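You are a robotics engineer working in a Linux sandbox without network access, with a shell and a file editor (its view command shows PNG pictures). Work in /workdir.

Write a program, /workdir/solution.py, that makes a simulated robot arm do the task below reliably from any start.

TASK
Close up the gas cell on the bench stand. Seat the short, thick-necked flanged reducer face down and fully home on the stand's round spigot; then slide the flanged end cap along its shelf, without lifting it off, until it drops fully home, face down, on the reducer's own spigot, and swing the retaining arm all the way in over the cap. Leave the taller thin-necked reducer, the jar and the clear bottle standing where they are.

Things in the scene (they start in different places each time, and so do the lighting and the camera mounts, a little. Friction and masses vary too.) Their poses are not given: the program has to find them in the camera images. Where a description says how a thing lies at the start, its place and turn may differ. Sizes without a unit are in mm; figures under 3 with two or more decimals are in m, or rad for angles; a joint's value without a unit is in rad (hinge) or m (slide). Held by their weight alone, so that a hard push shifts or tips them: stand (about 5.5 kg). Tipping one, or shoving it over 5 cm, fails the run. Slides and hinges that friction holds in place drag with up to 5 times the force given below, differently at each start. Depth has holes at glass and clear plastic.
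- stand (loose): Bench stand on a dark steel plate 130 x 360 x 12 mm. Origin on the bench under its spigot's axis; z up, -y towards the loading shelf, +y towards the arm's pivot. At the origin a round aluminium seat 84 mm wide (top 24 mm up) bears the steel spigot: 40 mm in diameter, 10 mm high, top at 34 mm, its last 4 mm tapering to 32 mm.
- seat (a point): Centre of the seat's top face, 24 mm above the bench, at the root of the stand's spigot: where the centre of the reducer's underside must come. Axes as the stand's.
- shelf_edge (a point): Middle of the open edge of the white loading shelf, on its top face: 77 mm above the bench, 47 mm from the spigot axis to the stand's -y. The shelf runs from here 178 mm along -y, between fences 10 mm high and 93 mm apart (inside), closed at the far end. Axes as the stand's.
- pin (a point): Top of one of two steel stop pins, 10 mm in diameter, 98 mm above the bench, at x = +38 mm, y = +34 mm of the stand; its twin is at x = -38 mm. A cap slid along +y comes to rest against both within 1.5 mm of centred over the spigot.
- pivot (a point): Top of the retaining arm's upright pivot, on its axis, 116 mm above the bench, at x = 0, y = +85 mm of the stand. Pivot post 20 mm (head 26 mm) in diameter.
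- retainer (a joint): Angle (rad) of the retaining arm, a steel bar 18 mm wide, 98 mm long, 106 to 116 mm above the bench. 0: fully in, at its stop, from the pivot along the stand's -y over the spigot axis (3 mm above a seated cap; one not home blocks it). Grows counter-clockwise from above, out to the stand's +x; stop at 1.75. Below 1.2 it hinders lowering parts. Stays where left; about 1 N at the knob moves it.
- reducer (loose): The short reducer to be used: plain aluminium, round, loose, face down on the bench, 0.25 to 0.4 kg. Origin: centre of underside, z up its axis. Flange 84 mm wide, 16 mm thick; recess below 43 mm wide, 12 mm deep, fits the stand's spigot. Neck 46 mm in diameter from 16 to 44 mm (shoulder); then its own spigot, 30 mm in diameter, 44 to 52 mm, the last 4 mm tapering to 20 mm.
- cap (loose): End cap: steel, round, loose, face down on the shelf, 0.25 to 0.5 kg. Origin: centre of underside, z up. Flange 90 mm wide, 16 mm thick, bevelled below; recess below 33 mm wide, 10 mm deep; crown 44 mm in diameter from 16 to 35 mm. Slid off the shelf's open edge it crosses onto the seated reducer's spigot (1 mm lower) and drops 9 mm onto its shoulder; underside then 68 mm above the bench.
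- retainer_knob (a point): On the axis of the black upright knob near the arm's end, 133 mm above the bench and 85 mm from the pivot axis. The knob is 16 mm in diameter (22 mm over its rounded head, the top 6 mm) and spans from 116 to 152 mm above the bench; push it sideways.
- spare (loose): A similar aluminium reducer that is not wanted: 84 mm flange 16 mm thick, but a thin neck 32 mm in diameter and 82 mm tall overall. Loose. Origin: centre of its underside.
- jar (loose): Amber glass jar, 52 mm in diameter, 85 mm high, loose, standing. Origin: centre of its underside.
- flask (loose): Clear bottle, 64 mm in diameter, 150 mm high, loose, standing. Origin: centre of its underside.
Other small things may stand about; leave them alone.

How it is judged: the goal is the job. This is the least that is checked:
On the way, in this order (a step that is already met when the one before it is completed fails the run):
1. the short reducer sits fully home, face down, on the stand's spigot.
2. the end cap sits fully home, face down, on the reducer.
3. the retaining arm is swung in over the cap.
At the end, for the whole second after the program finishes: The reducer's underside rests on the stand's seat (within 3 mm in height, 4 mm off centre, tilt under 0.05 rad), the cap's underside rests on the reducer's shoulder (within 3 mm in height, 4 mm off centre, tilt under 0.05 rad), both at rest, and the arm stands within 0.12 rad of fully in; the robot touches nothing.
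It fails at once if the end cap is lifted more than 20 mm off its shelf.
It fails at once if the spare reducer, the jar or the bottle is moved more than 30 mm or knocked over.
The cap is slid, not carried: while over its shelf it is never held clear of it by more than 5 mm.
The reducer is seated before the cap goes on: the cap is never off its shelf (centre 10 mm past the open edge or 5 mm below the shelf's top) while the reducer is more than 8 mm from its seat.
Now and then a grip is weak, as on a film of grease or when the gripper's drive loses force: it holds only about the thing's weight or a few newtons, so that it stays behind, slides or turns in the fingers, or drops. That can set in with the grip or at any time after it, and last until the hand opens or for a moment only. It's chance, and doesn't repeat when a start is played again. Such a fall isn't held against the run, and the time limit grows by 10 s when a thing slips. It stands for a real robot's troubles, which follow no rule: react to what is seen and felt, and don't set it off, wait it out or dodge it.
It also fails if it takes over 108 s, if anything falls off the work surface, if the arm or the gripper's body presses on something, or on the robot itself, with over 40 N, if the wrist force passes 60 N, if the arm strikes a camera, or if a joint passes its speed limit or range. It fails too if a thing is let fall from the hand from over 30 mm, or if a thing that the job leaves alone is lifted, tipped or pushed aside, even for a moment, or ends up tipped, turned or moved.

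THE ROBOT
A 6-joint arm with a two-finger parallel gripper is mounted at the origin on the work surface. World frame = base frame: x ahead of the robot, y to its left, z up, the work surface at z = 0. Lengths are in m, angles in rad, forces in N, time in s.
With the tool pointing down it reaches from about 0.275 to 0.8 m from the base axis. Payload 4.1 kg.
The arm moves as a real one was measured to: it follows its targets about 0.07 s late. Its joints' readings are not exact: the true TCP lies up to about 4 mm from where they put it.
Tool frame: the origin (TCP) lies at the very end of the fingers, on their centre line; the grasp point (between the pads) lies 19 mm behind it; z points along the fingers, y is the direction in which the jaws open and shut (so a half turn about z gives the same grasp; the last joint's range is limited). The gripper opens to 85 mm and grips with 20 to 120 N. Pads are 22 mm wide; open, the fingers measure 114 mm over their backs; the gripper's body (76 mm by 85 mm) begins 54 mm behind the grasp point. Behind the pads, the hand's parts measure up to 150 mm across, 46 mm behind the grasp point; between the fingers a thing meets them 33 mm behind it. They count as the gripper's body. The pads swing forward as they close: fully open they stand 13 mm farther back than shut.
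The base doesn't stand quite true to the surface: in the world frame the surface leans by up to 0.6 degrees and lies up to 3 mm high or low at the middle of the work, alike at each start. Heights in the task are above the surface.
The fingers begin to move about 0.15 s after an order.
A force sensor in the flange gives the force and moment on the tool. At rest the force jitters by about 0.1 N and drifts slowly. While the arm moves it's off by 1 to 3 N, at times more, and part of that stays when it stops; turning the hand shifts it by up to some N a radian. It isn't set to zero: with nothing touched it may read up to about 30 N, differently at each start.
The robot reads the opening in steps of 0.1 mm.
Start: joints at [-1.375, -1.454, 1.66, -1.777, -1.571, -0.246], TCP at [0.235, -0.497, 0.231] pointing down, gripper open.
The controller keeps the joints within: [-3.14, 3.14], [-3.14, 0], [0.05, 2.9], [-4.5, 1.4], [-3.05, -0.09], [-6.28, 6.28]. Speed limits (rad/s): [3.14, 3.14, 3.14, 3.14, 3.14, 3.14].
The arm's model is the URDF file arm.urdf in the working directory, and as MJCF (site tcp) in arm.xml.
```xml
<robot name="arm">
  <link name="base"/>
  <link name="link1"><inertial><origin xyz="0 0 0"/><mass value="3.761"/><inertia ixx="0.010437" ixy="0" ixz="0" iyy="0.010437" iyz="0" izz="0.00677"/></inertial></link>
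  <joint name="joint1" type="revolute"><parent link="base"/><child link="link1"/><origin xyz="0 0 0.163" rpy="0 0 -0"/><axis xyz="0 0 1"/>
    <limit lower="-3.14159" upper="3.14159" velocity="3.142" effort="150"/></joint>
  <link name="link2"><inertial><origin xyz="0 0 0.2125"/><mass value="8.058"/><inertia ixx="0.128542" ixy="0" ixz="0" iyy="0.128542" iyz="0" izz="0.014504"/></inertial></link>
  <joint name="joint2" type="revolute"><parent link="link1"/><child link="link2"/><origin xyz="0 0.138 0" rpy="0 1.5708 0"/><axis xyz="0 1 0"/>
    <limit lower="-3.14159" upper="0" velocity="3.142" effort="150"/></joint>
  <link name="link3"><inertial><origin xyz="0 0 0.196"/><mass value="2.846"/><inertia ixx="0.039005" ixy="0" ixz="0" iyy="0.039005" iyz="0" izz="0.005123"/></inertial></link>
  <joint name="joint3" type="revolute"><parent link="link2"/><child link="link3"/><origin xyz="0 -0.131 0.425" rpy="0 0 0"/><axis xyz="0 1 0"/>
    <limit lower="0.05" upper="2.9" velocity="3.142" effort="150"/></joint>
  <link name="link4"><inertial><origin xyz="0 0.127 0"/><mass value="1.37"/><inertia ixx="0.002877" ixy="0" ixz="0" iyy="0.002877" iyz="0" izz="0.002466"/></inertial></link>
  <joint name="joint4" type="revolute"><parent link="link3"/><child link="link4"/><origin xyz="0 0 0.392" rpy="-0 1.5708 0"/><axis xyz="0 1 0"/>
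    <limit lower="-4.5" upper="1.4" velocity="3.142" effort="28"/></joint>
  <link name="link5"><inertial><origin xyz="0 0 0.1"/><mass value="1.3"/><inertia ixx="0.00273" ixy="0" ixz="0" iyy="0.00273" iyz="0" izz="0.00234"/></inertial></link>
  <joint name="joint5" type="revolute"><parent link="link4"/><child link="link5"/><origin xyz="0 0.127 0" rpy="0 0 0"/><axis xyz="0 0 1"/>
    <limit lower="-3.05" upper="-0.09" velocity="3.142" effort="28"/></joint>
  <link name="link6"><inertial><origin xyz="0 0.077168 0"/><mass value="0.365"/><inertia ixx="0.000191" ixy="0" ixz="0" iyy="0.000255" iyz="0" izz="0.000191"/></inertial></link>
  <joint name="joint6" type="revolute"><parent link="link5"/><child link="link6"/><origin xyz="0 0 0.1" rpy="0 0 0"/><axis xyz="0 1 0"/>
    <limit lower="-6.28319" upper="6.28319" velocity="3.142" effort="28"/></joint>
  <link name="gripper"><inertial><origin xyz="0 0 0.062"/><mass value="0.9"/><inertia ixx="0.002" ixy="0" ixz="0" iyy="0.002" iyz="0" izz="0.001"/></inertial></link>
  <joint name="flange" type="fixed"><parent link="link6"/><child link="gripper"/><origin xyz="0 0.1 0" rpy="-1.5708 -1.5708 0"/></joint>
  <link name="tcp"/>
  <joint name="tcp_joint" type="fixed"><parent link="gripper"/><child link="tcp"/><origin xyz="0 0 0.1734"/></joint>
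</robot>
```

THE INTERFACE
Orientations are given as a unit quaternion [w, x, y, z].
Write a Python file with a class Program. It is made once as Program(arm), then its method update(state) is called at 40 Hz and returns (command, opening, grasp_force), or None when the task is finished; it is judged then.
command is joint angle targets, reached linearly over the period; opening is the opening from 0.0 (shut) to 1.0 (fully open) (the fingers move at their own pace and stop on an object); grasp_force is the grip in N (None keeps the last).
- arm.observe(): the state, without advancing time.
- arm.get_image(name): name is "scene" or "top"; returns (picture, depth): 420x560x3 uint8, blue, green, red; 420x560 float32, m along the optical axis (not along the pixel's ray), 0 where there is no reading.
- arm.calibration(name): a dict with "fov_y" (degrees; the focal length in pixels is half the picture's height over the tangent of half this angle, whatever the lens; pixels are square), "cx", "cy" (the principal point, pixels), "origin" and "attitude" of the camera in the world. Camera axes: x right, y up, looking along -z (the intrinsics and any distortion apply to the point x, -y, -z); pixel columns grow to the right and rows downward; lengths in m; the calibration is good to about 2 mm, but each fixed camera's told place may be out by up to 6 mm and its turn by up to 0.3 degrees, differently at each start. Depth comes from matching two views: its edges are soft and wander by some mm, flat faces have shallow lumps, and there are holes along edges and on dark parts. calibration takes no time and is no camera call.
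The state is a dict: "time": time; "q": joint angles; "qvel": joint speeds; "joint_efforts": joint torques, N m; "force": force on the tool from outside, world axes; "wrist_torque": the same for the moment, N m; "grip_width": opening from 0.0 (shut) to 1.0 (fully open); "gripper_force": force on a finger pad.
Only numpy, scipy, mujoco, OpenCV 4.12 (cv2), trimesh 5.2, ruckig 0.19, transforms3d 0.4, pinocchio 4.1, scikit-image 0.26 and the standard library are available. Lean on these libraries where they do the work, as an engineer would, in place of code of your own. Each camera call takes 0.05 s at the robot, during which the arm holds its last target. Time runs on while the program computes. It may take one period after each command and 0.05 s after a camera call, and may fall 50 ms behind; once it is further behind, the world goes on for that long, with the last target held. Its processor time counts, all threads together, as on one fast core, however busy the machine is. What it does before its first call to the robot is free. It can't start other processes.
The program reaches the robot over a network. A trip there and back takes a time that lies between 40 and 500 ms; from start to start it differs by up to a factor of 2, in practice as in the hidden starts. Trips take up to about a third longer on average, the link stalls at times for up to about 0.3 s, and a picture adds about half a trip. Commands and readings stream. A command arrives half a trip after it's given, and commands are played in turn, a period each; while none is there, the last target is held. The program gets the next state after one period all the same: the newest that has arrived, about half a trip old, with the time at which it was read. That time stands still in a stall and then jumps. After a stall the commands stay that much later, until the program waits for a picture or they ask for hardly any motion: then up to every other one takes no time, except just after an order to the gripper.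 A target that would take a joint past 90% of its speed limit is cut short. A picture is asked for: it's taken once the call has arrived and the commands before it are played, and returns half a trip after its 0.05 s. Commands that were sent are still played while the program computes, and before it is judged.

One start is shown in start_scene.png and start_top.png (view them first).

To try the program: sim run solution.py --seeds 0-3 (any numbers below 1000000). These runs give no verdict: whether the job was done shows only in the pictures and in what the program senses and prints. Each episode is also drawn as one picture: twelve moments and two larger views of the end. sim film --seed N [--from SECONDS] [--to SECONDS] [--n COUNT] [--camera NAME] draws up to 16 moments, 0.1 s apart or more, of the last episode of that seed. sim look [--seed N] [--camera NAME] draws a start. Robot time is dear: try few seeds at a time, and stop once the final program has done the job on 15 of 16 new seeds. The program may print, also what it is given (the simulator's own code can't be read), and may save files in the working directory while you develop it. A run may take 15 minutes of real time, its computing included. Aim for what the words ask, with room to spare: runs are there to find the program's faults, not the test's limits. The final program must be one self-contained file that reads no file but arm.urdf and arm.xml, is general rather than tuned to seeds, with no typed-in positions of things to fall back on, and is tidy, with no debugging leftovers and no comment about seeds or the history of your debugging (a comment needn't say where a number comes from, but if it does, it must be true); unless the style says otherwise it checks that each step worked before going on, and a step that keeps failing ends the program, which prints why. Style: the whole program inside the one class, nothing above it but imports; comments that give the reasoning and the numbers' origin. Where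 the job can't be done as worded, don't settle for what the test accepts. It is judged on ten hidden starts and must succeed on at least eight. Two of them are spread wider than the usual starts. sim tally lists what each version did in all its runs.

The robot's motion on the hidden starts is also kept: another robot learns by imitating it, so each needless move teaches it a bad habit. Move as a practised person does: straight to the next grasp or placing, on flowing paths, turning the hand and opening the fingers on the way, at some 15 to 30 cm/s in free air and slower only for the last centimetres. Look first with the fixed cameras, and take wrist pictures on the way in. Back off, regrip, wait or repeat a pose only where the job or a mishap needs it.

View /workdir/start_scene.png

View /workdir/start_top.png

```bash
cd /workdir; ls -la; cat arm.xml; sim --help; sim run --help; sim look --help; sim film --help; nproc
```

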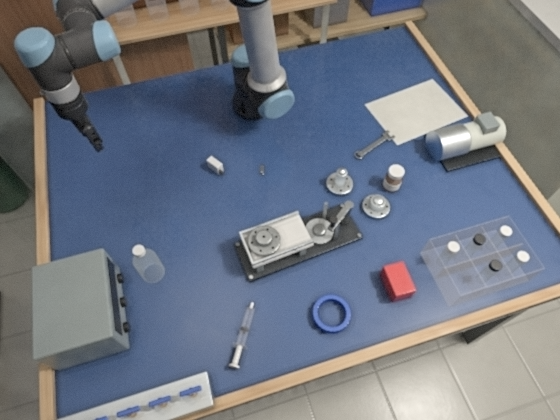

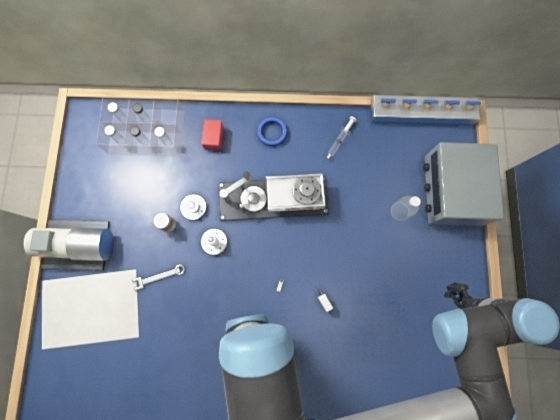

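```text
total 632
drwxr-xr-x  3 agent agent   4096 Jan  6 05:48 .
drwxr-xr-x 23 root  root    4096 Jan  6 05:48 ..
-rw-r--r--  1 agent agent   2853 Jan  1  1970 arm.urdf
-rw-r--r--  1 agent agent   1908 Jan  1  1970 arm.xml
drwxr-xr-x  2 agent agent   4096 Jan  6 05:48 pics
-rw-r--r--  1 agent agent 333030 Jan  1  1970 start_scene.png
-rw-r--r--  1 agent agent 289729 Jan  1  1970 start_top.png
<mujoco model="arm">
  <compiler angle="radian" eulerseq="XYZ"/>
  <worldbody>
    <body name="link1" pos="0 0 0.163" euler="0 0 -0">
      <joint name="joint1" axis="0 0 1" range="-3.14159 3.14159" armature="2.92"/>
      <inertial pos="0 0 0" mass="3.761" fullinertia="0.010437 0.010437 0.00677 0 0 0"/>
      <body name="link2" pos="0 0.138 0" euler="0 1.5708 0">
        <joint name="joint2" axis="0 1 0" range="-3.14159 0" armature="2.92"/>
        <inertial pos="0 0 0.2125" mass="8.058" fullinertia="0.128542 0.128542 0.014504 0 0 0"/>
        <body name="link3" pos="0 -0.131 0.425" euler="0 0 0">
          <joint name="joint3" axis="0 1 0" range="0.05 2.9" armature="2.59"/>
          <inertial pos="0 0 0.196" mass="2.846" fullinertia="0.039005 0.039005 0.005123 0 0 0"/>
          <body name="link4" pos="0 0 0.392" euler="-0 1.5708 0">
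            <joint name="joint4" axis="0 1 0" range="-4.5 1.4" armature="0.302"/>
            <inertial pos="0 0.127 0" mass="1.37" fullinertia="0.002877 0.002877 0.002466 0 0 0"/>
            <body name="link5" pos="0 0.127 0" euler="0 0 0">
              <joint name="joint5" axis="0 0 1" range="-3.05 -0.09" armature="0.297"/>
              <inertial pos="0 0 0.1" mass="1.3" fullinertia="0.00273 0.00273 0.00234 0 0 0"/>
              <body name="link6" pos="0 0 0.1" euler="0 0 0">
                <joint name="joint6" axis="0 1 0" range="-6.28319 6.28319" armature="0.292"/>
                <inertial pos="0 0.077168 0" mass="0.365" fullinertia="0.000191 0.000255 0.000191 0 0 0"/>
                <body name="gripper" pos="0 0.1 0" euler="-1.5708 -1.5708 0">
                  <inertial pos="0 0 0.062" mass="0.9" diaginertia="0.002 0.002 0.001"/>
                  <site name="tcp" pos="0 0 0.1734"/>
                </body>
              </body>
            </body>
          </body>
        </body>
      </body>
    </body>
  </worldbody>
</mujoco>usage: sim [-h] {run,look,film,tally} ...

positional arguments:
  {run,look,film,tally}

options:
  -h, --help            show this help message and exit
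usage: sim run [-h] [--seeds SEEDS] [--film] program

positional arguments:
  program

options:
  -h, --help     show this help message and exit
  --seeds SEEDS
  --film
usage: sim look [-h] [--seed SEED] [--camera CAMERA]

options:
  -h, --help       show this help message and exit
  --seed SEED
  --camera CAMERA
usage: sim film [-h] [--seed SEED] [--from START] [--to STOP] [--n N]
                [--camera CAMERA]

options:
  -h, --help       show this help message and exit
  --seed SEED
  --from START
  --to STOP
  --n N
  --camera CAMERA
4
```

```bash
cd /workdir; mkdir -p data; cat > cap.py <<'E'
import numpy as np, pickle, time, os, glob
class Program:
    def __init__(s, arm):
        s.arm=arm; s.n=0; s.d={}; s.log=[]
    def update(s, st):
        s.n+=1
        s.log.append(st)
        if s.n==1:
            s.q=st['q']
            for k in range(2):
              for c in ('scene','top'):
                t=s.arm.observe()['time']
                s.d[c+str(k)]=s.arm.get_image(c); s.d['cal'+c]=s.arm.calibration(c)
                print(c,t,s.arm.observe()['time'])
            print(s.d['calscene'],s.d['caltop'],st)
        if s.n>6:
            print([round(x['time'],3) for x in s.log])
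            n=len(glob.glob('/workdir/data/c*.pkl'))
            pickle.dump(s.d,open('/workdir/data/c%03d.pkl'%n,'wb')); print('saved',n)
            return None
        return s.q,1.0,None
E
time sim run cap.py --seeds 0-1; ls data pics
```

```text
seed 0: ran (2.75 s)
  peaks (forces smoothed over 0.04 s; joint_speed as a share of its limit): {'wrist_N': 0.02, 'joint_speed': 0.0}
  printed:
    scene 0.0 0.225
    top 0.225 0.5167
    scene 0.5167 0.8167
    top 0.8167 1.125
    {'fov_y': 53.09967279727218, 'cx': 282.0960792239074, 'cy': 215.0752651076573, 'origin': array([ 1.09282474, -0.24316555,  1.12453038]), 'attitude': array([0.7842473 , 0.221897  , 0.15363666, 0.55867134])} {'fov_y': 58.7675314553107, 'cx': 279.37191293723356, 'cy': 209.92511447716387, 'origin': array([ 0.26341075, -0.04558714,  1.21481222]), 'attitude': array([-0.69376765, -0.07987218,  0.07891256,  0.71139278])} {'time': 0.0, 'q': array([-1.375116, -1.4535  ,  1.66002 , -1.777296, -1.5708  , -0.246132]), 'qvel': array([ 1.23185533e-03, -1.10116393e-03, -1.91061758e-03, -1.21693187e-03,
           -1.66294807e-03,  4.93237203e-05]), 'joint_efforts': array([-1.25907607e-01, -2.79087761e+01, -2.26571899e+01, -2.53530957e+00,
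           -1.31514920e-02,  8.18415694e-03]), 'force': array([  7.9224216 ,  14.67177471, -24.53981031]), 'wrist_torque': array([ 0.46192736, -0.03862549,  0.12704115]), 'gripper_force': 0.0, 'grip_width': 1.0004918032786885}
    [0.0, 1.15, 1.175, 1.2, 1.217, 1.25, 1.275]
    saved 1
seed 1: ran (2.58 s)
  peaks (forces smoothed over 0.04 s; joint_speed as a share of its limit): {'wrist_N': 0.02, 'joint_speed': 0.0}
  printed:
    scene 0.0 0.1917
    top 0.1917 0.4583
    scene 0.4583 0.7167
    top 0.7167 0.9833
    {'fov_y': 53.09967279727218, 'cx': 282.0960792239074, 'cy': 215.0752651076573, 'origin': array([ 1.0957845 , -0.26451217,  1.08613088]), 'attitude': array([0.79266452, 0.23465439, 0.15398015, 0.54121197])} {'fov_y': 58.7675314553107, 'cx': 279.37191293723356, 'cy': 209.92511447716387, 'origin': array([ 0.2458136 , -0.03505137,  1.23581402]), 'attitude': array([-0.68798768, -0.08462598,  0.07957787,  0.71636496])} {'time': 0.0, 'q': array([-1.375092, -1.453488,  1.660008, -1.777308, -1.5708  , -0.246096]), 'qvel': array([-0.00048366,  0.00010815, -0.00154473, -0.0002877 ,  0.00311079,
            0.00221391]), 'joint_efforts': array([-1.21480783e-01, -2.79355451e+01, -2.26470863e+01, -2.53227796e+00,
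            9.40661886e-03,  1.90286655e-02]), 'force': array([  2.03150454, -14.38282366,  -6.33860083]), 'wrist_torque': array([0.03987432, 0.01126453, 0.0021444 ]), 'gripper_force': 0.0, 'grip_width': 1.0004918032786885}
    [0.0, 1.008, 1.033, 1.058, 1.075, 1.108, 1.125]
    saved 0
seed 0 drawn, picture: /workdir/pics/film_2_0.png
seed 1 drawn, picture: /workdir/pics/film_2_1.png
2 run
data:
c000.pkl
c001.pkl

pics:
film_2_0.png
film_2_1.png

real	0m10.599s
user	0m0.037s
sys	0m0.005s
```

```bash
cd /workdir; rm data/*; sed -i "s|n=len(glob.*|n=int(s.d['calscene']['origin'][0]*1e7)%100000|; s|c%03d|c%05d|; /print(c,t/d; /print(s.d/d; /print(\[round/d; s/range(2)/range(2)/; s/s.n>6/s.n>1/" cap.py; sim run cap.py --seeds 0-11 | grep -E "seed.*ran|saved" | paste - - | tee seedmap.txt; python3 -c "import matplotlib; print(matplotlib.__version__)"
```

View /workdir/pics/film_2_0.png

```text
seed 0: ran (2.62 s)	    saved 28247
seed 1: ran (2.45 s)	    saved 57844
seed 2: ran (2.21 s)	    saved 21945
seed 3: ran (2.72 s)	    saved 14128
seed 4: ran (2.5 s)	    saved 89857
seed 5: ran (2.38 s)	    saved 92176
seed 6: ran (2.44 s)	    saved 45195
seed 7: ran (2.48 s)	    saved 72429
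seed 8: ran (2.43 s)	    saved 63015
seed 9: ran (2.68 s)	    saved 4883
seed 10: ran (2.45 s)	    saved 60504
seed 11: ran (2.64 s)	    saved 76261
Traceback (most recent call last):
  File "<string>", line 1, in <module>
    import matplotlib; print(matplotlib.__version__)
    ^^^^^^^^^^^^^^^^^
ModuleNotFoundError: No module named 'matplotlib'
```

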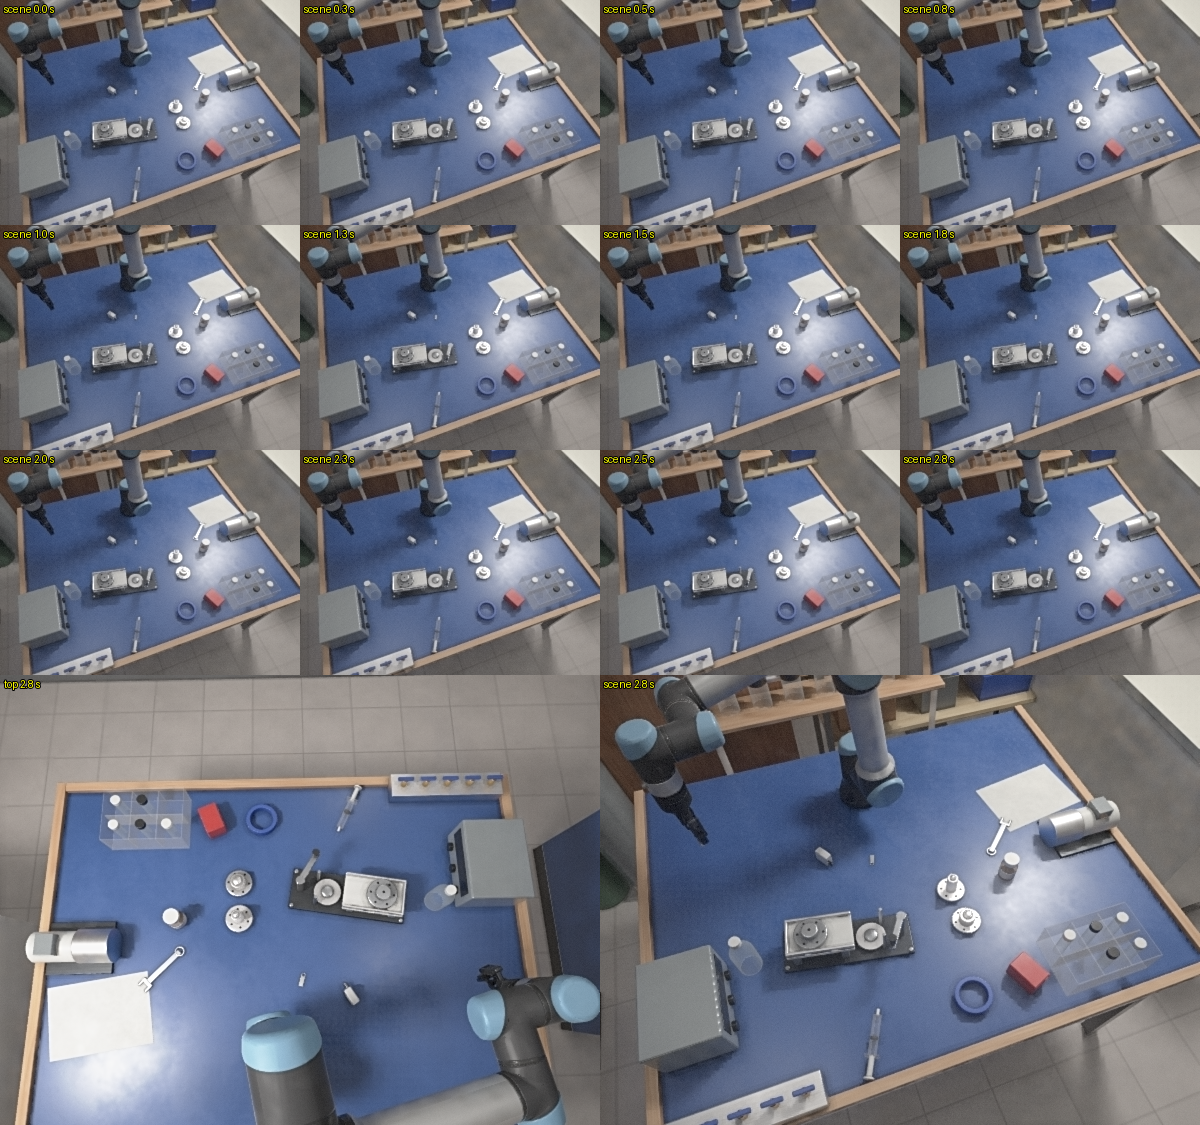

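```bash
cd /workdir; while read a s b c d e n; do mv data/c$(printf %05d $n).pkl data/s${s%:}.pkl; done < seedmap.txt; ls data
cat > util.py <<'E'
import numpy as np, pickle, cv2
from scipy.spatial.transform import Rotation as Rot
def load(s): return pickle.load(open(f'data/s{s}.pkl','rb'))
def cam(cal):
    w,x,y,z=cal['attitude']; R=Rot.from_quat([x,y,z,w]).as_matrix()@np.diag([1,-1,-1])
    f=210/np.tan(np.radians(cal['fov_y'])/2)
    return R,np.array(cal['origin']),f,cal['cx'],cal['cy']
def cloud(d,cal):
    R,o,f,cx,cy=cam(cal); v,u=np.mgrid[:420,:560]
    P=np.stack([(u-cx)/f*d,(v-cy)/f*d,d],-1)@R.T+o
    P[d<=0]=np.nan
    return P
def proj(P,cal):
    R,o,f,cx,cy=cam(cal); p=(P-o)@R
    return np.stack([p[...,0]/p[...,2]*f+cx,p[...,1]/p[...,2]*f+cy],-1)
E
cat > v1.py <<'E'
from util import *
ims=[cv2.resize(load(s)['top0'][0][40:330,60:520],None,fx=1,fy=1) for s in range(12)]
cv2.imwrite('a.png',np.vstack([np.hstack(ims[i:i+3]) for i in range(0,12,3)]))
d=load(0); rows=[]
for c in ('top','scene'):
    im,dp=d[c+'0']; P=cloud(dp,d['cal'+c])
    u,v=proj(np.array([.5,.03,0]),d['cal'+c]).astype(int)
    h=cv2.applyColorMap(np.clip(np.nan_to_num(P[...,2]+.01)/.15*255,0,255).astype(np.uint8),cv2.COLORMAP_TURBO); h[dp<=0]=0
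    rows.append(np.hstack([cv2.resize(x[v-60:v+60,u-100:u+100],None,fx=4.5,fy=4.5,interpolation=k) for x,k in((im,cv2.INTER_CUBIC),(h,0))]))
cv2.imwrite('b.png',np.vstack(rows))
print(d['caltop'])
E
python3 v1.py
```

View /workdir/a.png

View /workdir/b.png

```text
s0.pkl
s1.pkl
s10.pkl
s11.pkl
s2.pkl
s3.pkl
s4.pkl
s5.pkl
s6.pkl
s7.pkl
s8.pkl
s9.pkl
{'fov_y': 58.7675314553107, 'cx': 279.37191293723356, 'cy': 209.92511447716387, 'origin': array([ 0.26341075, -0.04558714,  1.21481222]), 'attitude': array([-0.69376765, -0.07987218,  0.07891256,  0.71139278])}
```

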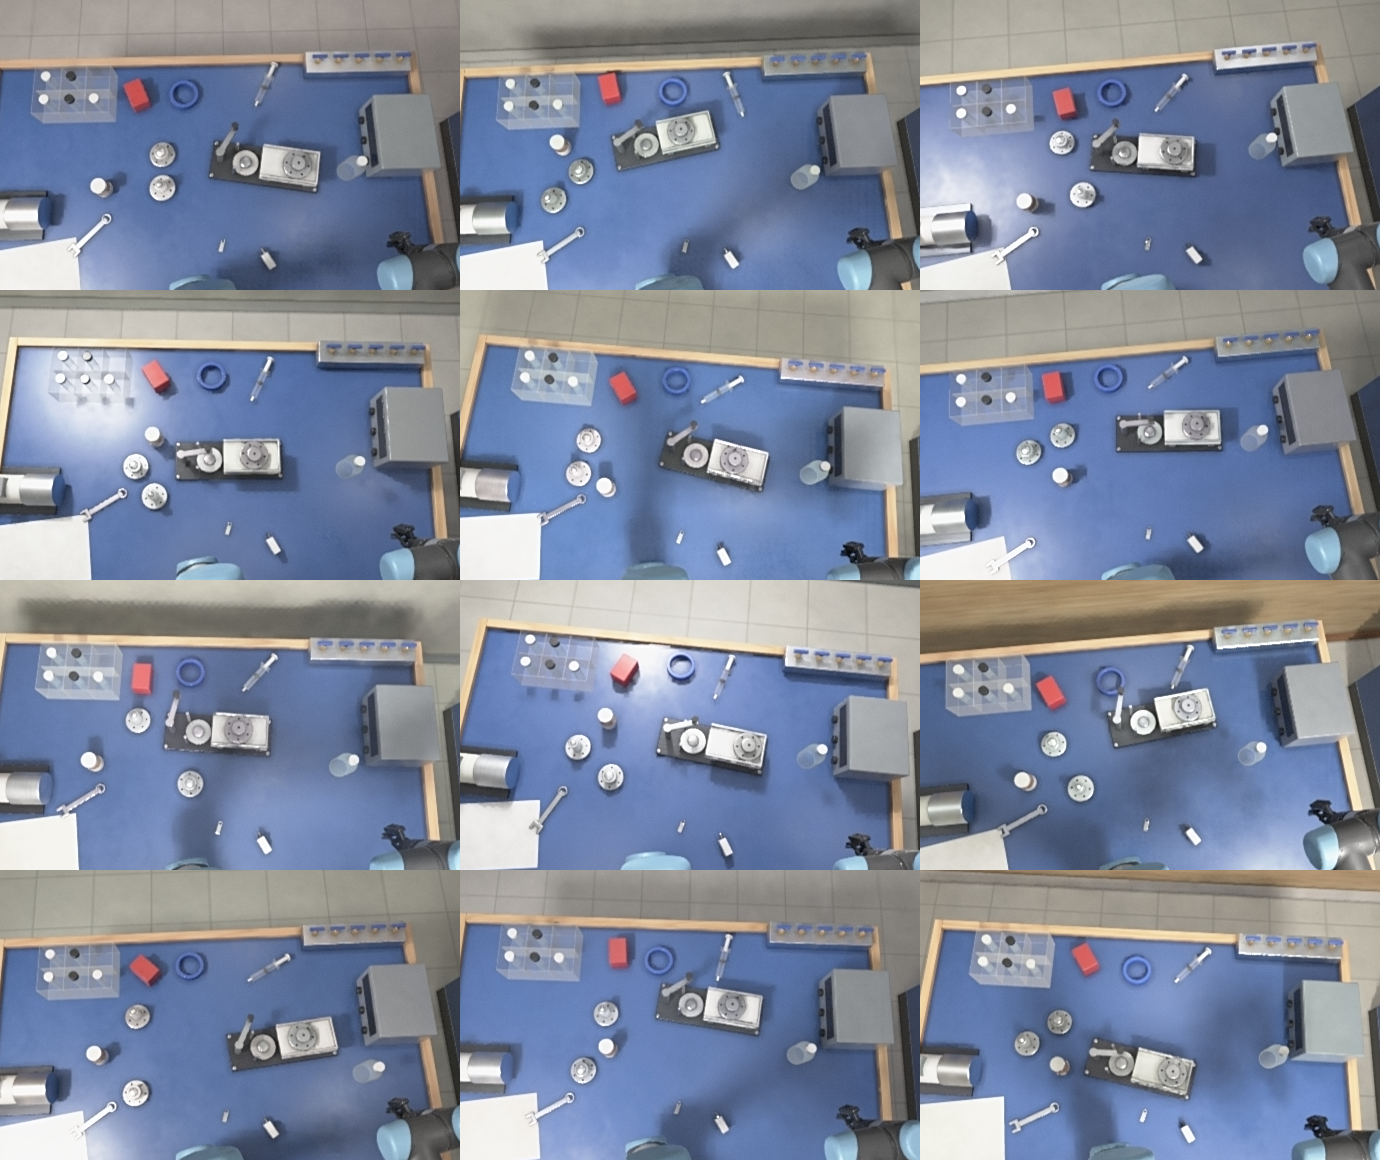

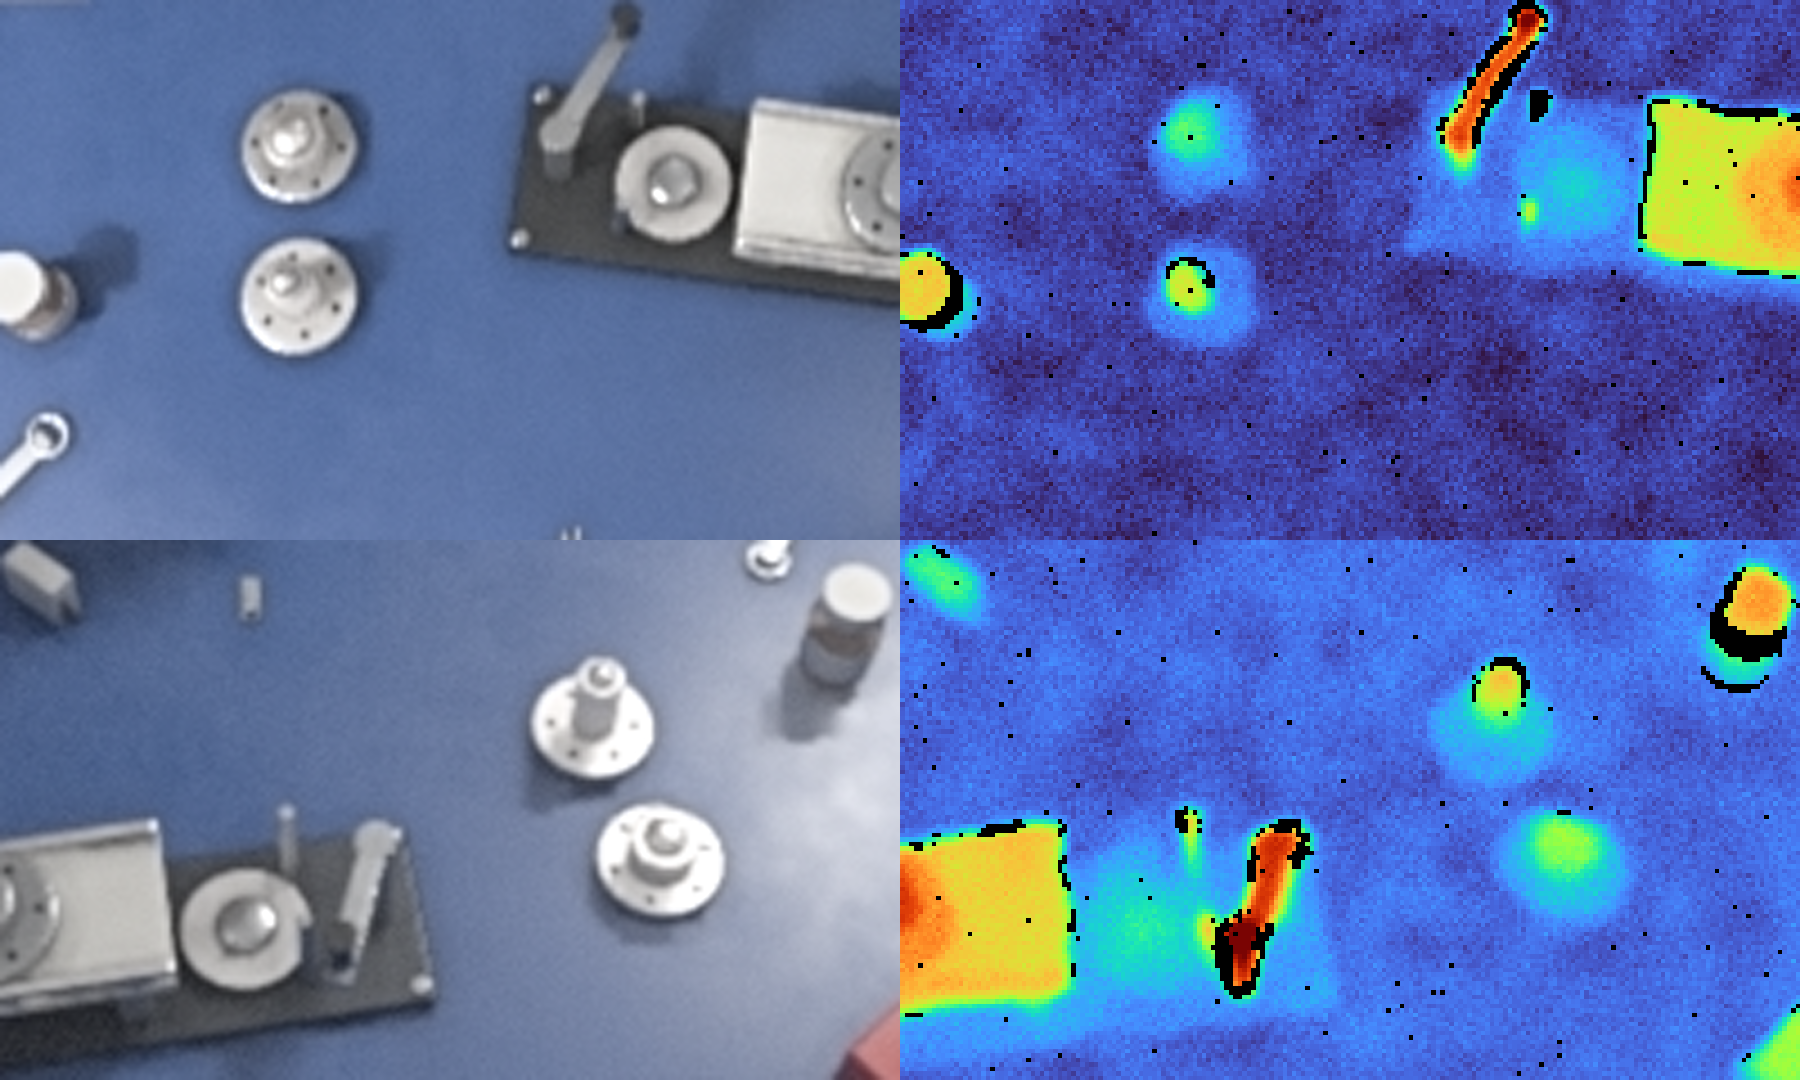

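```bash
cd /workdir; cat > v2.py <<'E'
from util import *
np.set_printoptions(precision=2,suppress=True,linewidth=200)
A={'top':[],'scene':[]};res={'top':[],'scene':[]}
for s in range(12):
    d=load(s); out=[]
    for c in ('top','scene'):
      for k in '01':
        P=cloud(d[c+k][1],d['cal'+c]).reshape(-1,3)
        m=(P[:,0]>.1)&(P[:,0]<.8)&(abs(P[:,1])<.55)&(abs(P[:,2])<.03); Q=P[m]
        X=np.c_[Q[:,0]-.5,Q[:,1],np.ones(len(Q))]; w=np.ones(len(Q),bool)
        for t in (.015,.008,.005,.005,.005):
            p=np.linalg.lstsq(X[w],Q[w,2],rcond=None)[0]; r=Q[:,2]-X@p; w=abs(r)<t
        out+=[np.r_[p*1000,r[w].std()*1000]]
        if k=='0':
            A[c].append(p*1000); res[c].append((P[:,2]-np.c_[P[:,0]-.5,P[:,1],np.ones(len(P))]@p).reshape(420,560))
    print(s,*out)
for c in A: print(c,np.mean(A[c],0),np.std(A[c],0))
f=lambda r:cv2.applyColorMap(np.clip(np.nan_to_num(r)*1000*16+128,0,255).astype(np.uint8),cv2.COLORMAP_TURBO)
cv2.imwrite('a.png',np.vstack([np.hstack([f(res[c][0]),f(res[c][1]),f(np.nanmedian(res[c],0))]) for c in A]))
E
python3 v2.py
```

View /workdir/a.png

```text
0 [ 4.37  3.78 -0.43  2.4 ] [ 3.95  3.67 -0.46  2.41] [-0.02  5.88  8.58  2.45] [1.02 6.01 8.8  2.44]
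1 [ 3.74  7.57 -4.51  2.43] [ 3.47  7.61 -4.57  2.43] [ 6.55  5.06 -7.83  2.41] [ 5.98  4.76 -7.79  2.42]
2 [ 6.08  2.88 -2.34  2.44] [ 6.17  2.98 -2.45  2.45] [4.57 7.09 1.01 2.43] [4.61 7.08 1.01 2.4 ]
3 [ 2.97 -1.15  3.99  2.43] [ 2.92 -1.17  3.84  2.44] [5.47 0.13 1.23 2.41] [5.37 0.63 1.33 2.44]
4 [ 1.92  2.27 -8.02  2.45] [ 2.49  2.49 -8.06  2.45] [2.89 3.14 1.04 2.45] [1.73 2.79 0.96 2.43]
5 [3.56 2.87 4.76 2.41] [3.74 2.79 4.78 2.42] [ 1.96 -0.38  3.24  2.43] [ 1.7  -0.51  3.15  2.4 ]
6 [ 4.4  -2.01 -2.42  2.42] [ 5.1  -1.99 -2.51  2.42] [8.15 2.59 3.25 2.45] [6.85 3.37 3.21 2.44]
7 [7.85 1.54 0.43 2.42] [8.12 1.68 0.49 2.41] [0.87 3.49 1.98 2.4 ] [1.06 3.3  2.06 2.42]
8 [4.51 2.36 2.73 2.44] [4.23 2.39 2.64 2.43] [ 8.22 -1.42 -9.05  2.43] [ 8.61 -1.57 -8.93  2.43]
9 [ 4.24  2.16 -0.04  2.41] [ 4.89  2.37 -0.07  2.42] [ 5.23  7.02 -5.46  2.42] [ 6.23  6.88 -5.46  2.42]
10 [2.48 6.04 7.49 2.42] [3.05 6.04 7.57 2.44] [7.61 2.98 0.   2.41] [ 6.88  3.03 -0.05  2.43]
11 [0.54 1.58 1.31 2.43] [0.   1.39 1.29 2.44] [1.1  0.96 0.95 2.43] [1.2  0.84 1.03 2.41]
top [3.89 2.49 0.25] [1.81 2.51 4.08]
scene [ 4.38  3.04 -0.09] [2.84 2.73 4.8 ]
/workdir/v2.py:19: RuntimeWarning: All-NaN slice encountered
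  cv2.imwrite('a.png',np.vstack([np.hstack([f(res[c][0]),f(res[c][1]),f(np.nanmedian(res[c],0))]) for c in A]))
```

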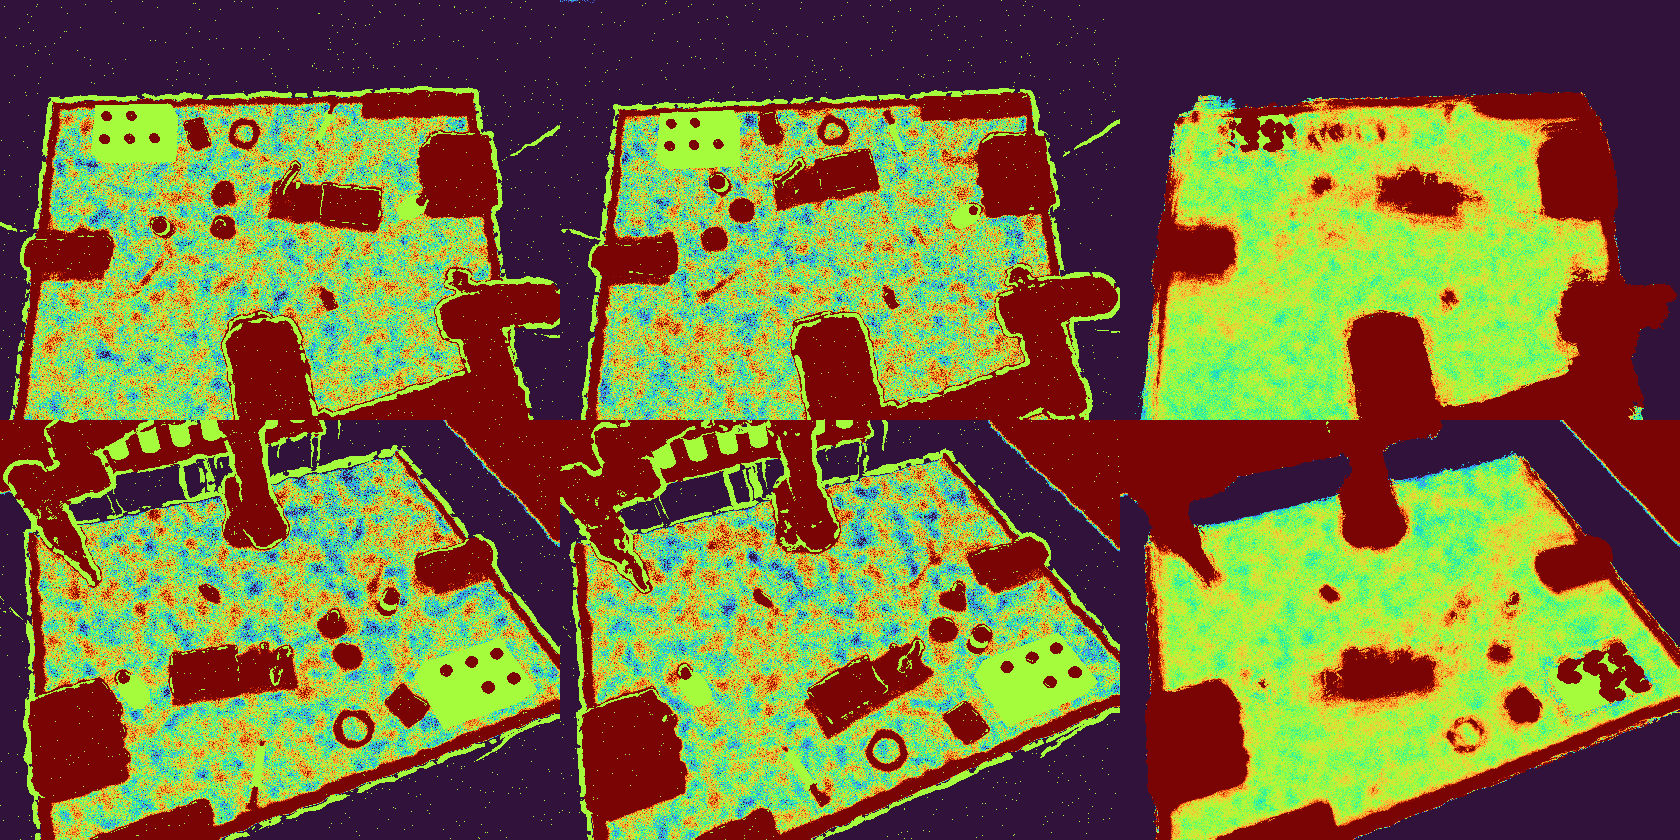

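```bash
cd /workdir; cat > per.py <<'E'
import numpy as np, cv2
from types import SimpleNamespace
from scipy.spatial.transform import Rotation
from scipy import ndimage, optimize
class Per:
    LEAN=np.array([0.0041,0.0028]); CELL=0.004; CORNER=np.array([0.12,-0.6]); SHAPE=(190,300)
    def __init__(s): s.cams={}
    def view(s,name,pic,depth,cal):
        if name not in s.cams:
            w,x,y,z=cal['attitude']
            c=SimpleNamespace(R=Rotation.from_quat([x,y,z,w]).as_matrix()@np.diag([1.,-1,-1]),o=np.array(cal['origin'],float),f=210/np.tan(np.radians(cal['fov_y'])/2),c=np.array([cal['cx'],cal['cy']]))
            v,u=np.mgrid[:420,:560]; c.rays=np.dstack([(u-c.c[0])/c.f,(v-c.c[1])/c.f,np.ones(u.shape)])
            P=(c.rays*depth[...,None])[::3,::3].reshape(-1,3)@c.R.T+c.o
            P=P[(P[:,0]>.1)&(P[:,0]<.8)&(abs(P[:,1])<.55)&(abs(P[:,2])<.03)]
            X=np.c_[P[:,:2],np.ones(len(P))]; k=np.ones(len(P),bool)
            for t in (.015,.008,.005,.005,.005):
                p=np.linalg.lstsq(X[k],P[k,2],rcond=None)[0]; k=abs(P[:,2]-X@p)<t
            n=np.r_[-p[:2],1]; n/=np.linalg.norm(n); h=(c.o[2]-p[2]-p[:2]@c.o[:2])*n[2]
            c.R=Rotation.from_rotvec(np.cross(n,[0,0,1])).as_matrix()@c.R
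            c.o=np.r_[c.o[:2]+s.LEAN*h,h]
            s.cams[name]=c
        c=s.cams[name]
        P=((c.rays*depth[...,None])@c.R.T+c.o); P[depth<=0]=np.nan
        return SimpleNamespace(cam=c,pic=pic,grey=pic[...,1:].mean(2).astype(np.float32),P=P,depth=depth)
    def proj(s,v,P):
        p=(P-v.cam.o)@v.cam.R
        return p[...,:2]/p[...,2:]*v.cam.f+v.cam.c
    def hmap(s,views):
        H=np.full(s.SHAPE,-1.,np.float32)
        for v in views:
            P=v.P[v.depth>0]; ij=np.round((P[:,:2]-s.CORNER)/s.CELL).astype(int)
            k=(ij>=0).all(1)&(ij<s.SHAPE).all(1)&(P[:,2]<.25)
            np.maximum.at(H,(ij[k,0],ij[k,1]),P[k,2])
        return H
E
cat > v3.py <<'E'
from util import *; from per import *
ims=[]
for sd in range(12):
    d=load(sd); p=Per(); V=[p.view(c,*d[c+'0'],d['cal'+c]) for c in ('top','scene')]
    H=p.hmap(V)
    h=cv2.applyColorMap(np.clip((H+.01)/.16*255,0,255).astype(np.uint8),cv2.COLORMAP_TURBO); h[H<-.5]=0
    ims.append(cv2.resize(h[::-1,::-1],None,fx=2,fy=2,interpolation=0))
cv2.imwrite('a.png',np.vstack([np.hstack(ims[i:i+3]) for i in range(0,12,3)]))
E
python3 v3.py
```

View /workdir/a.png

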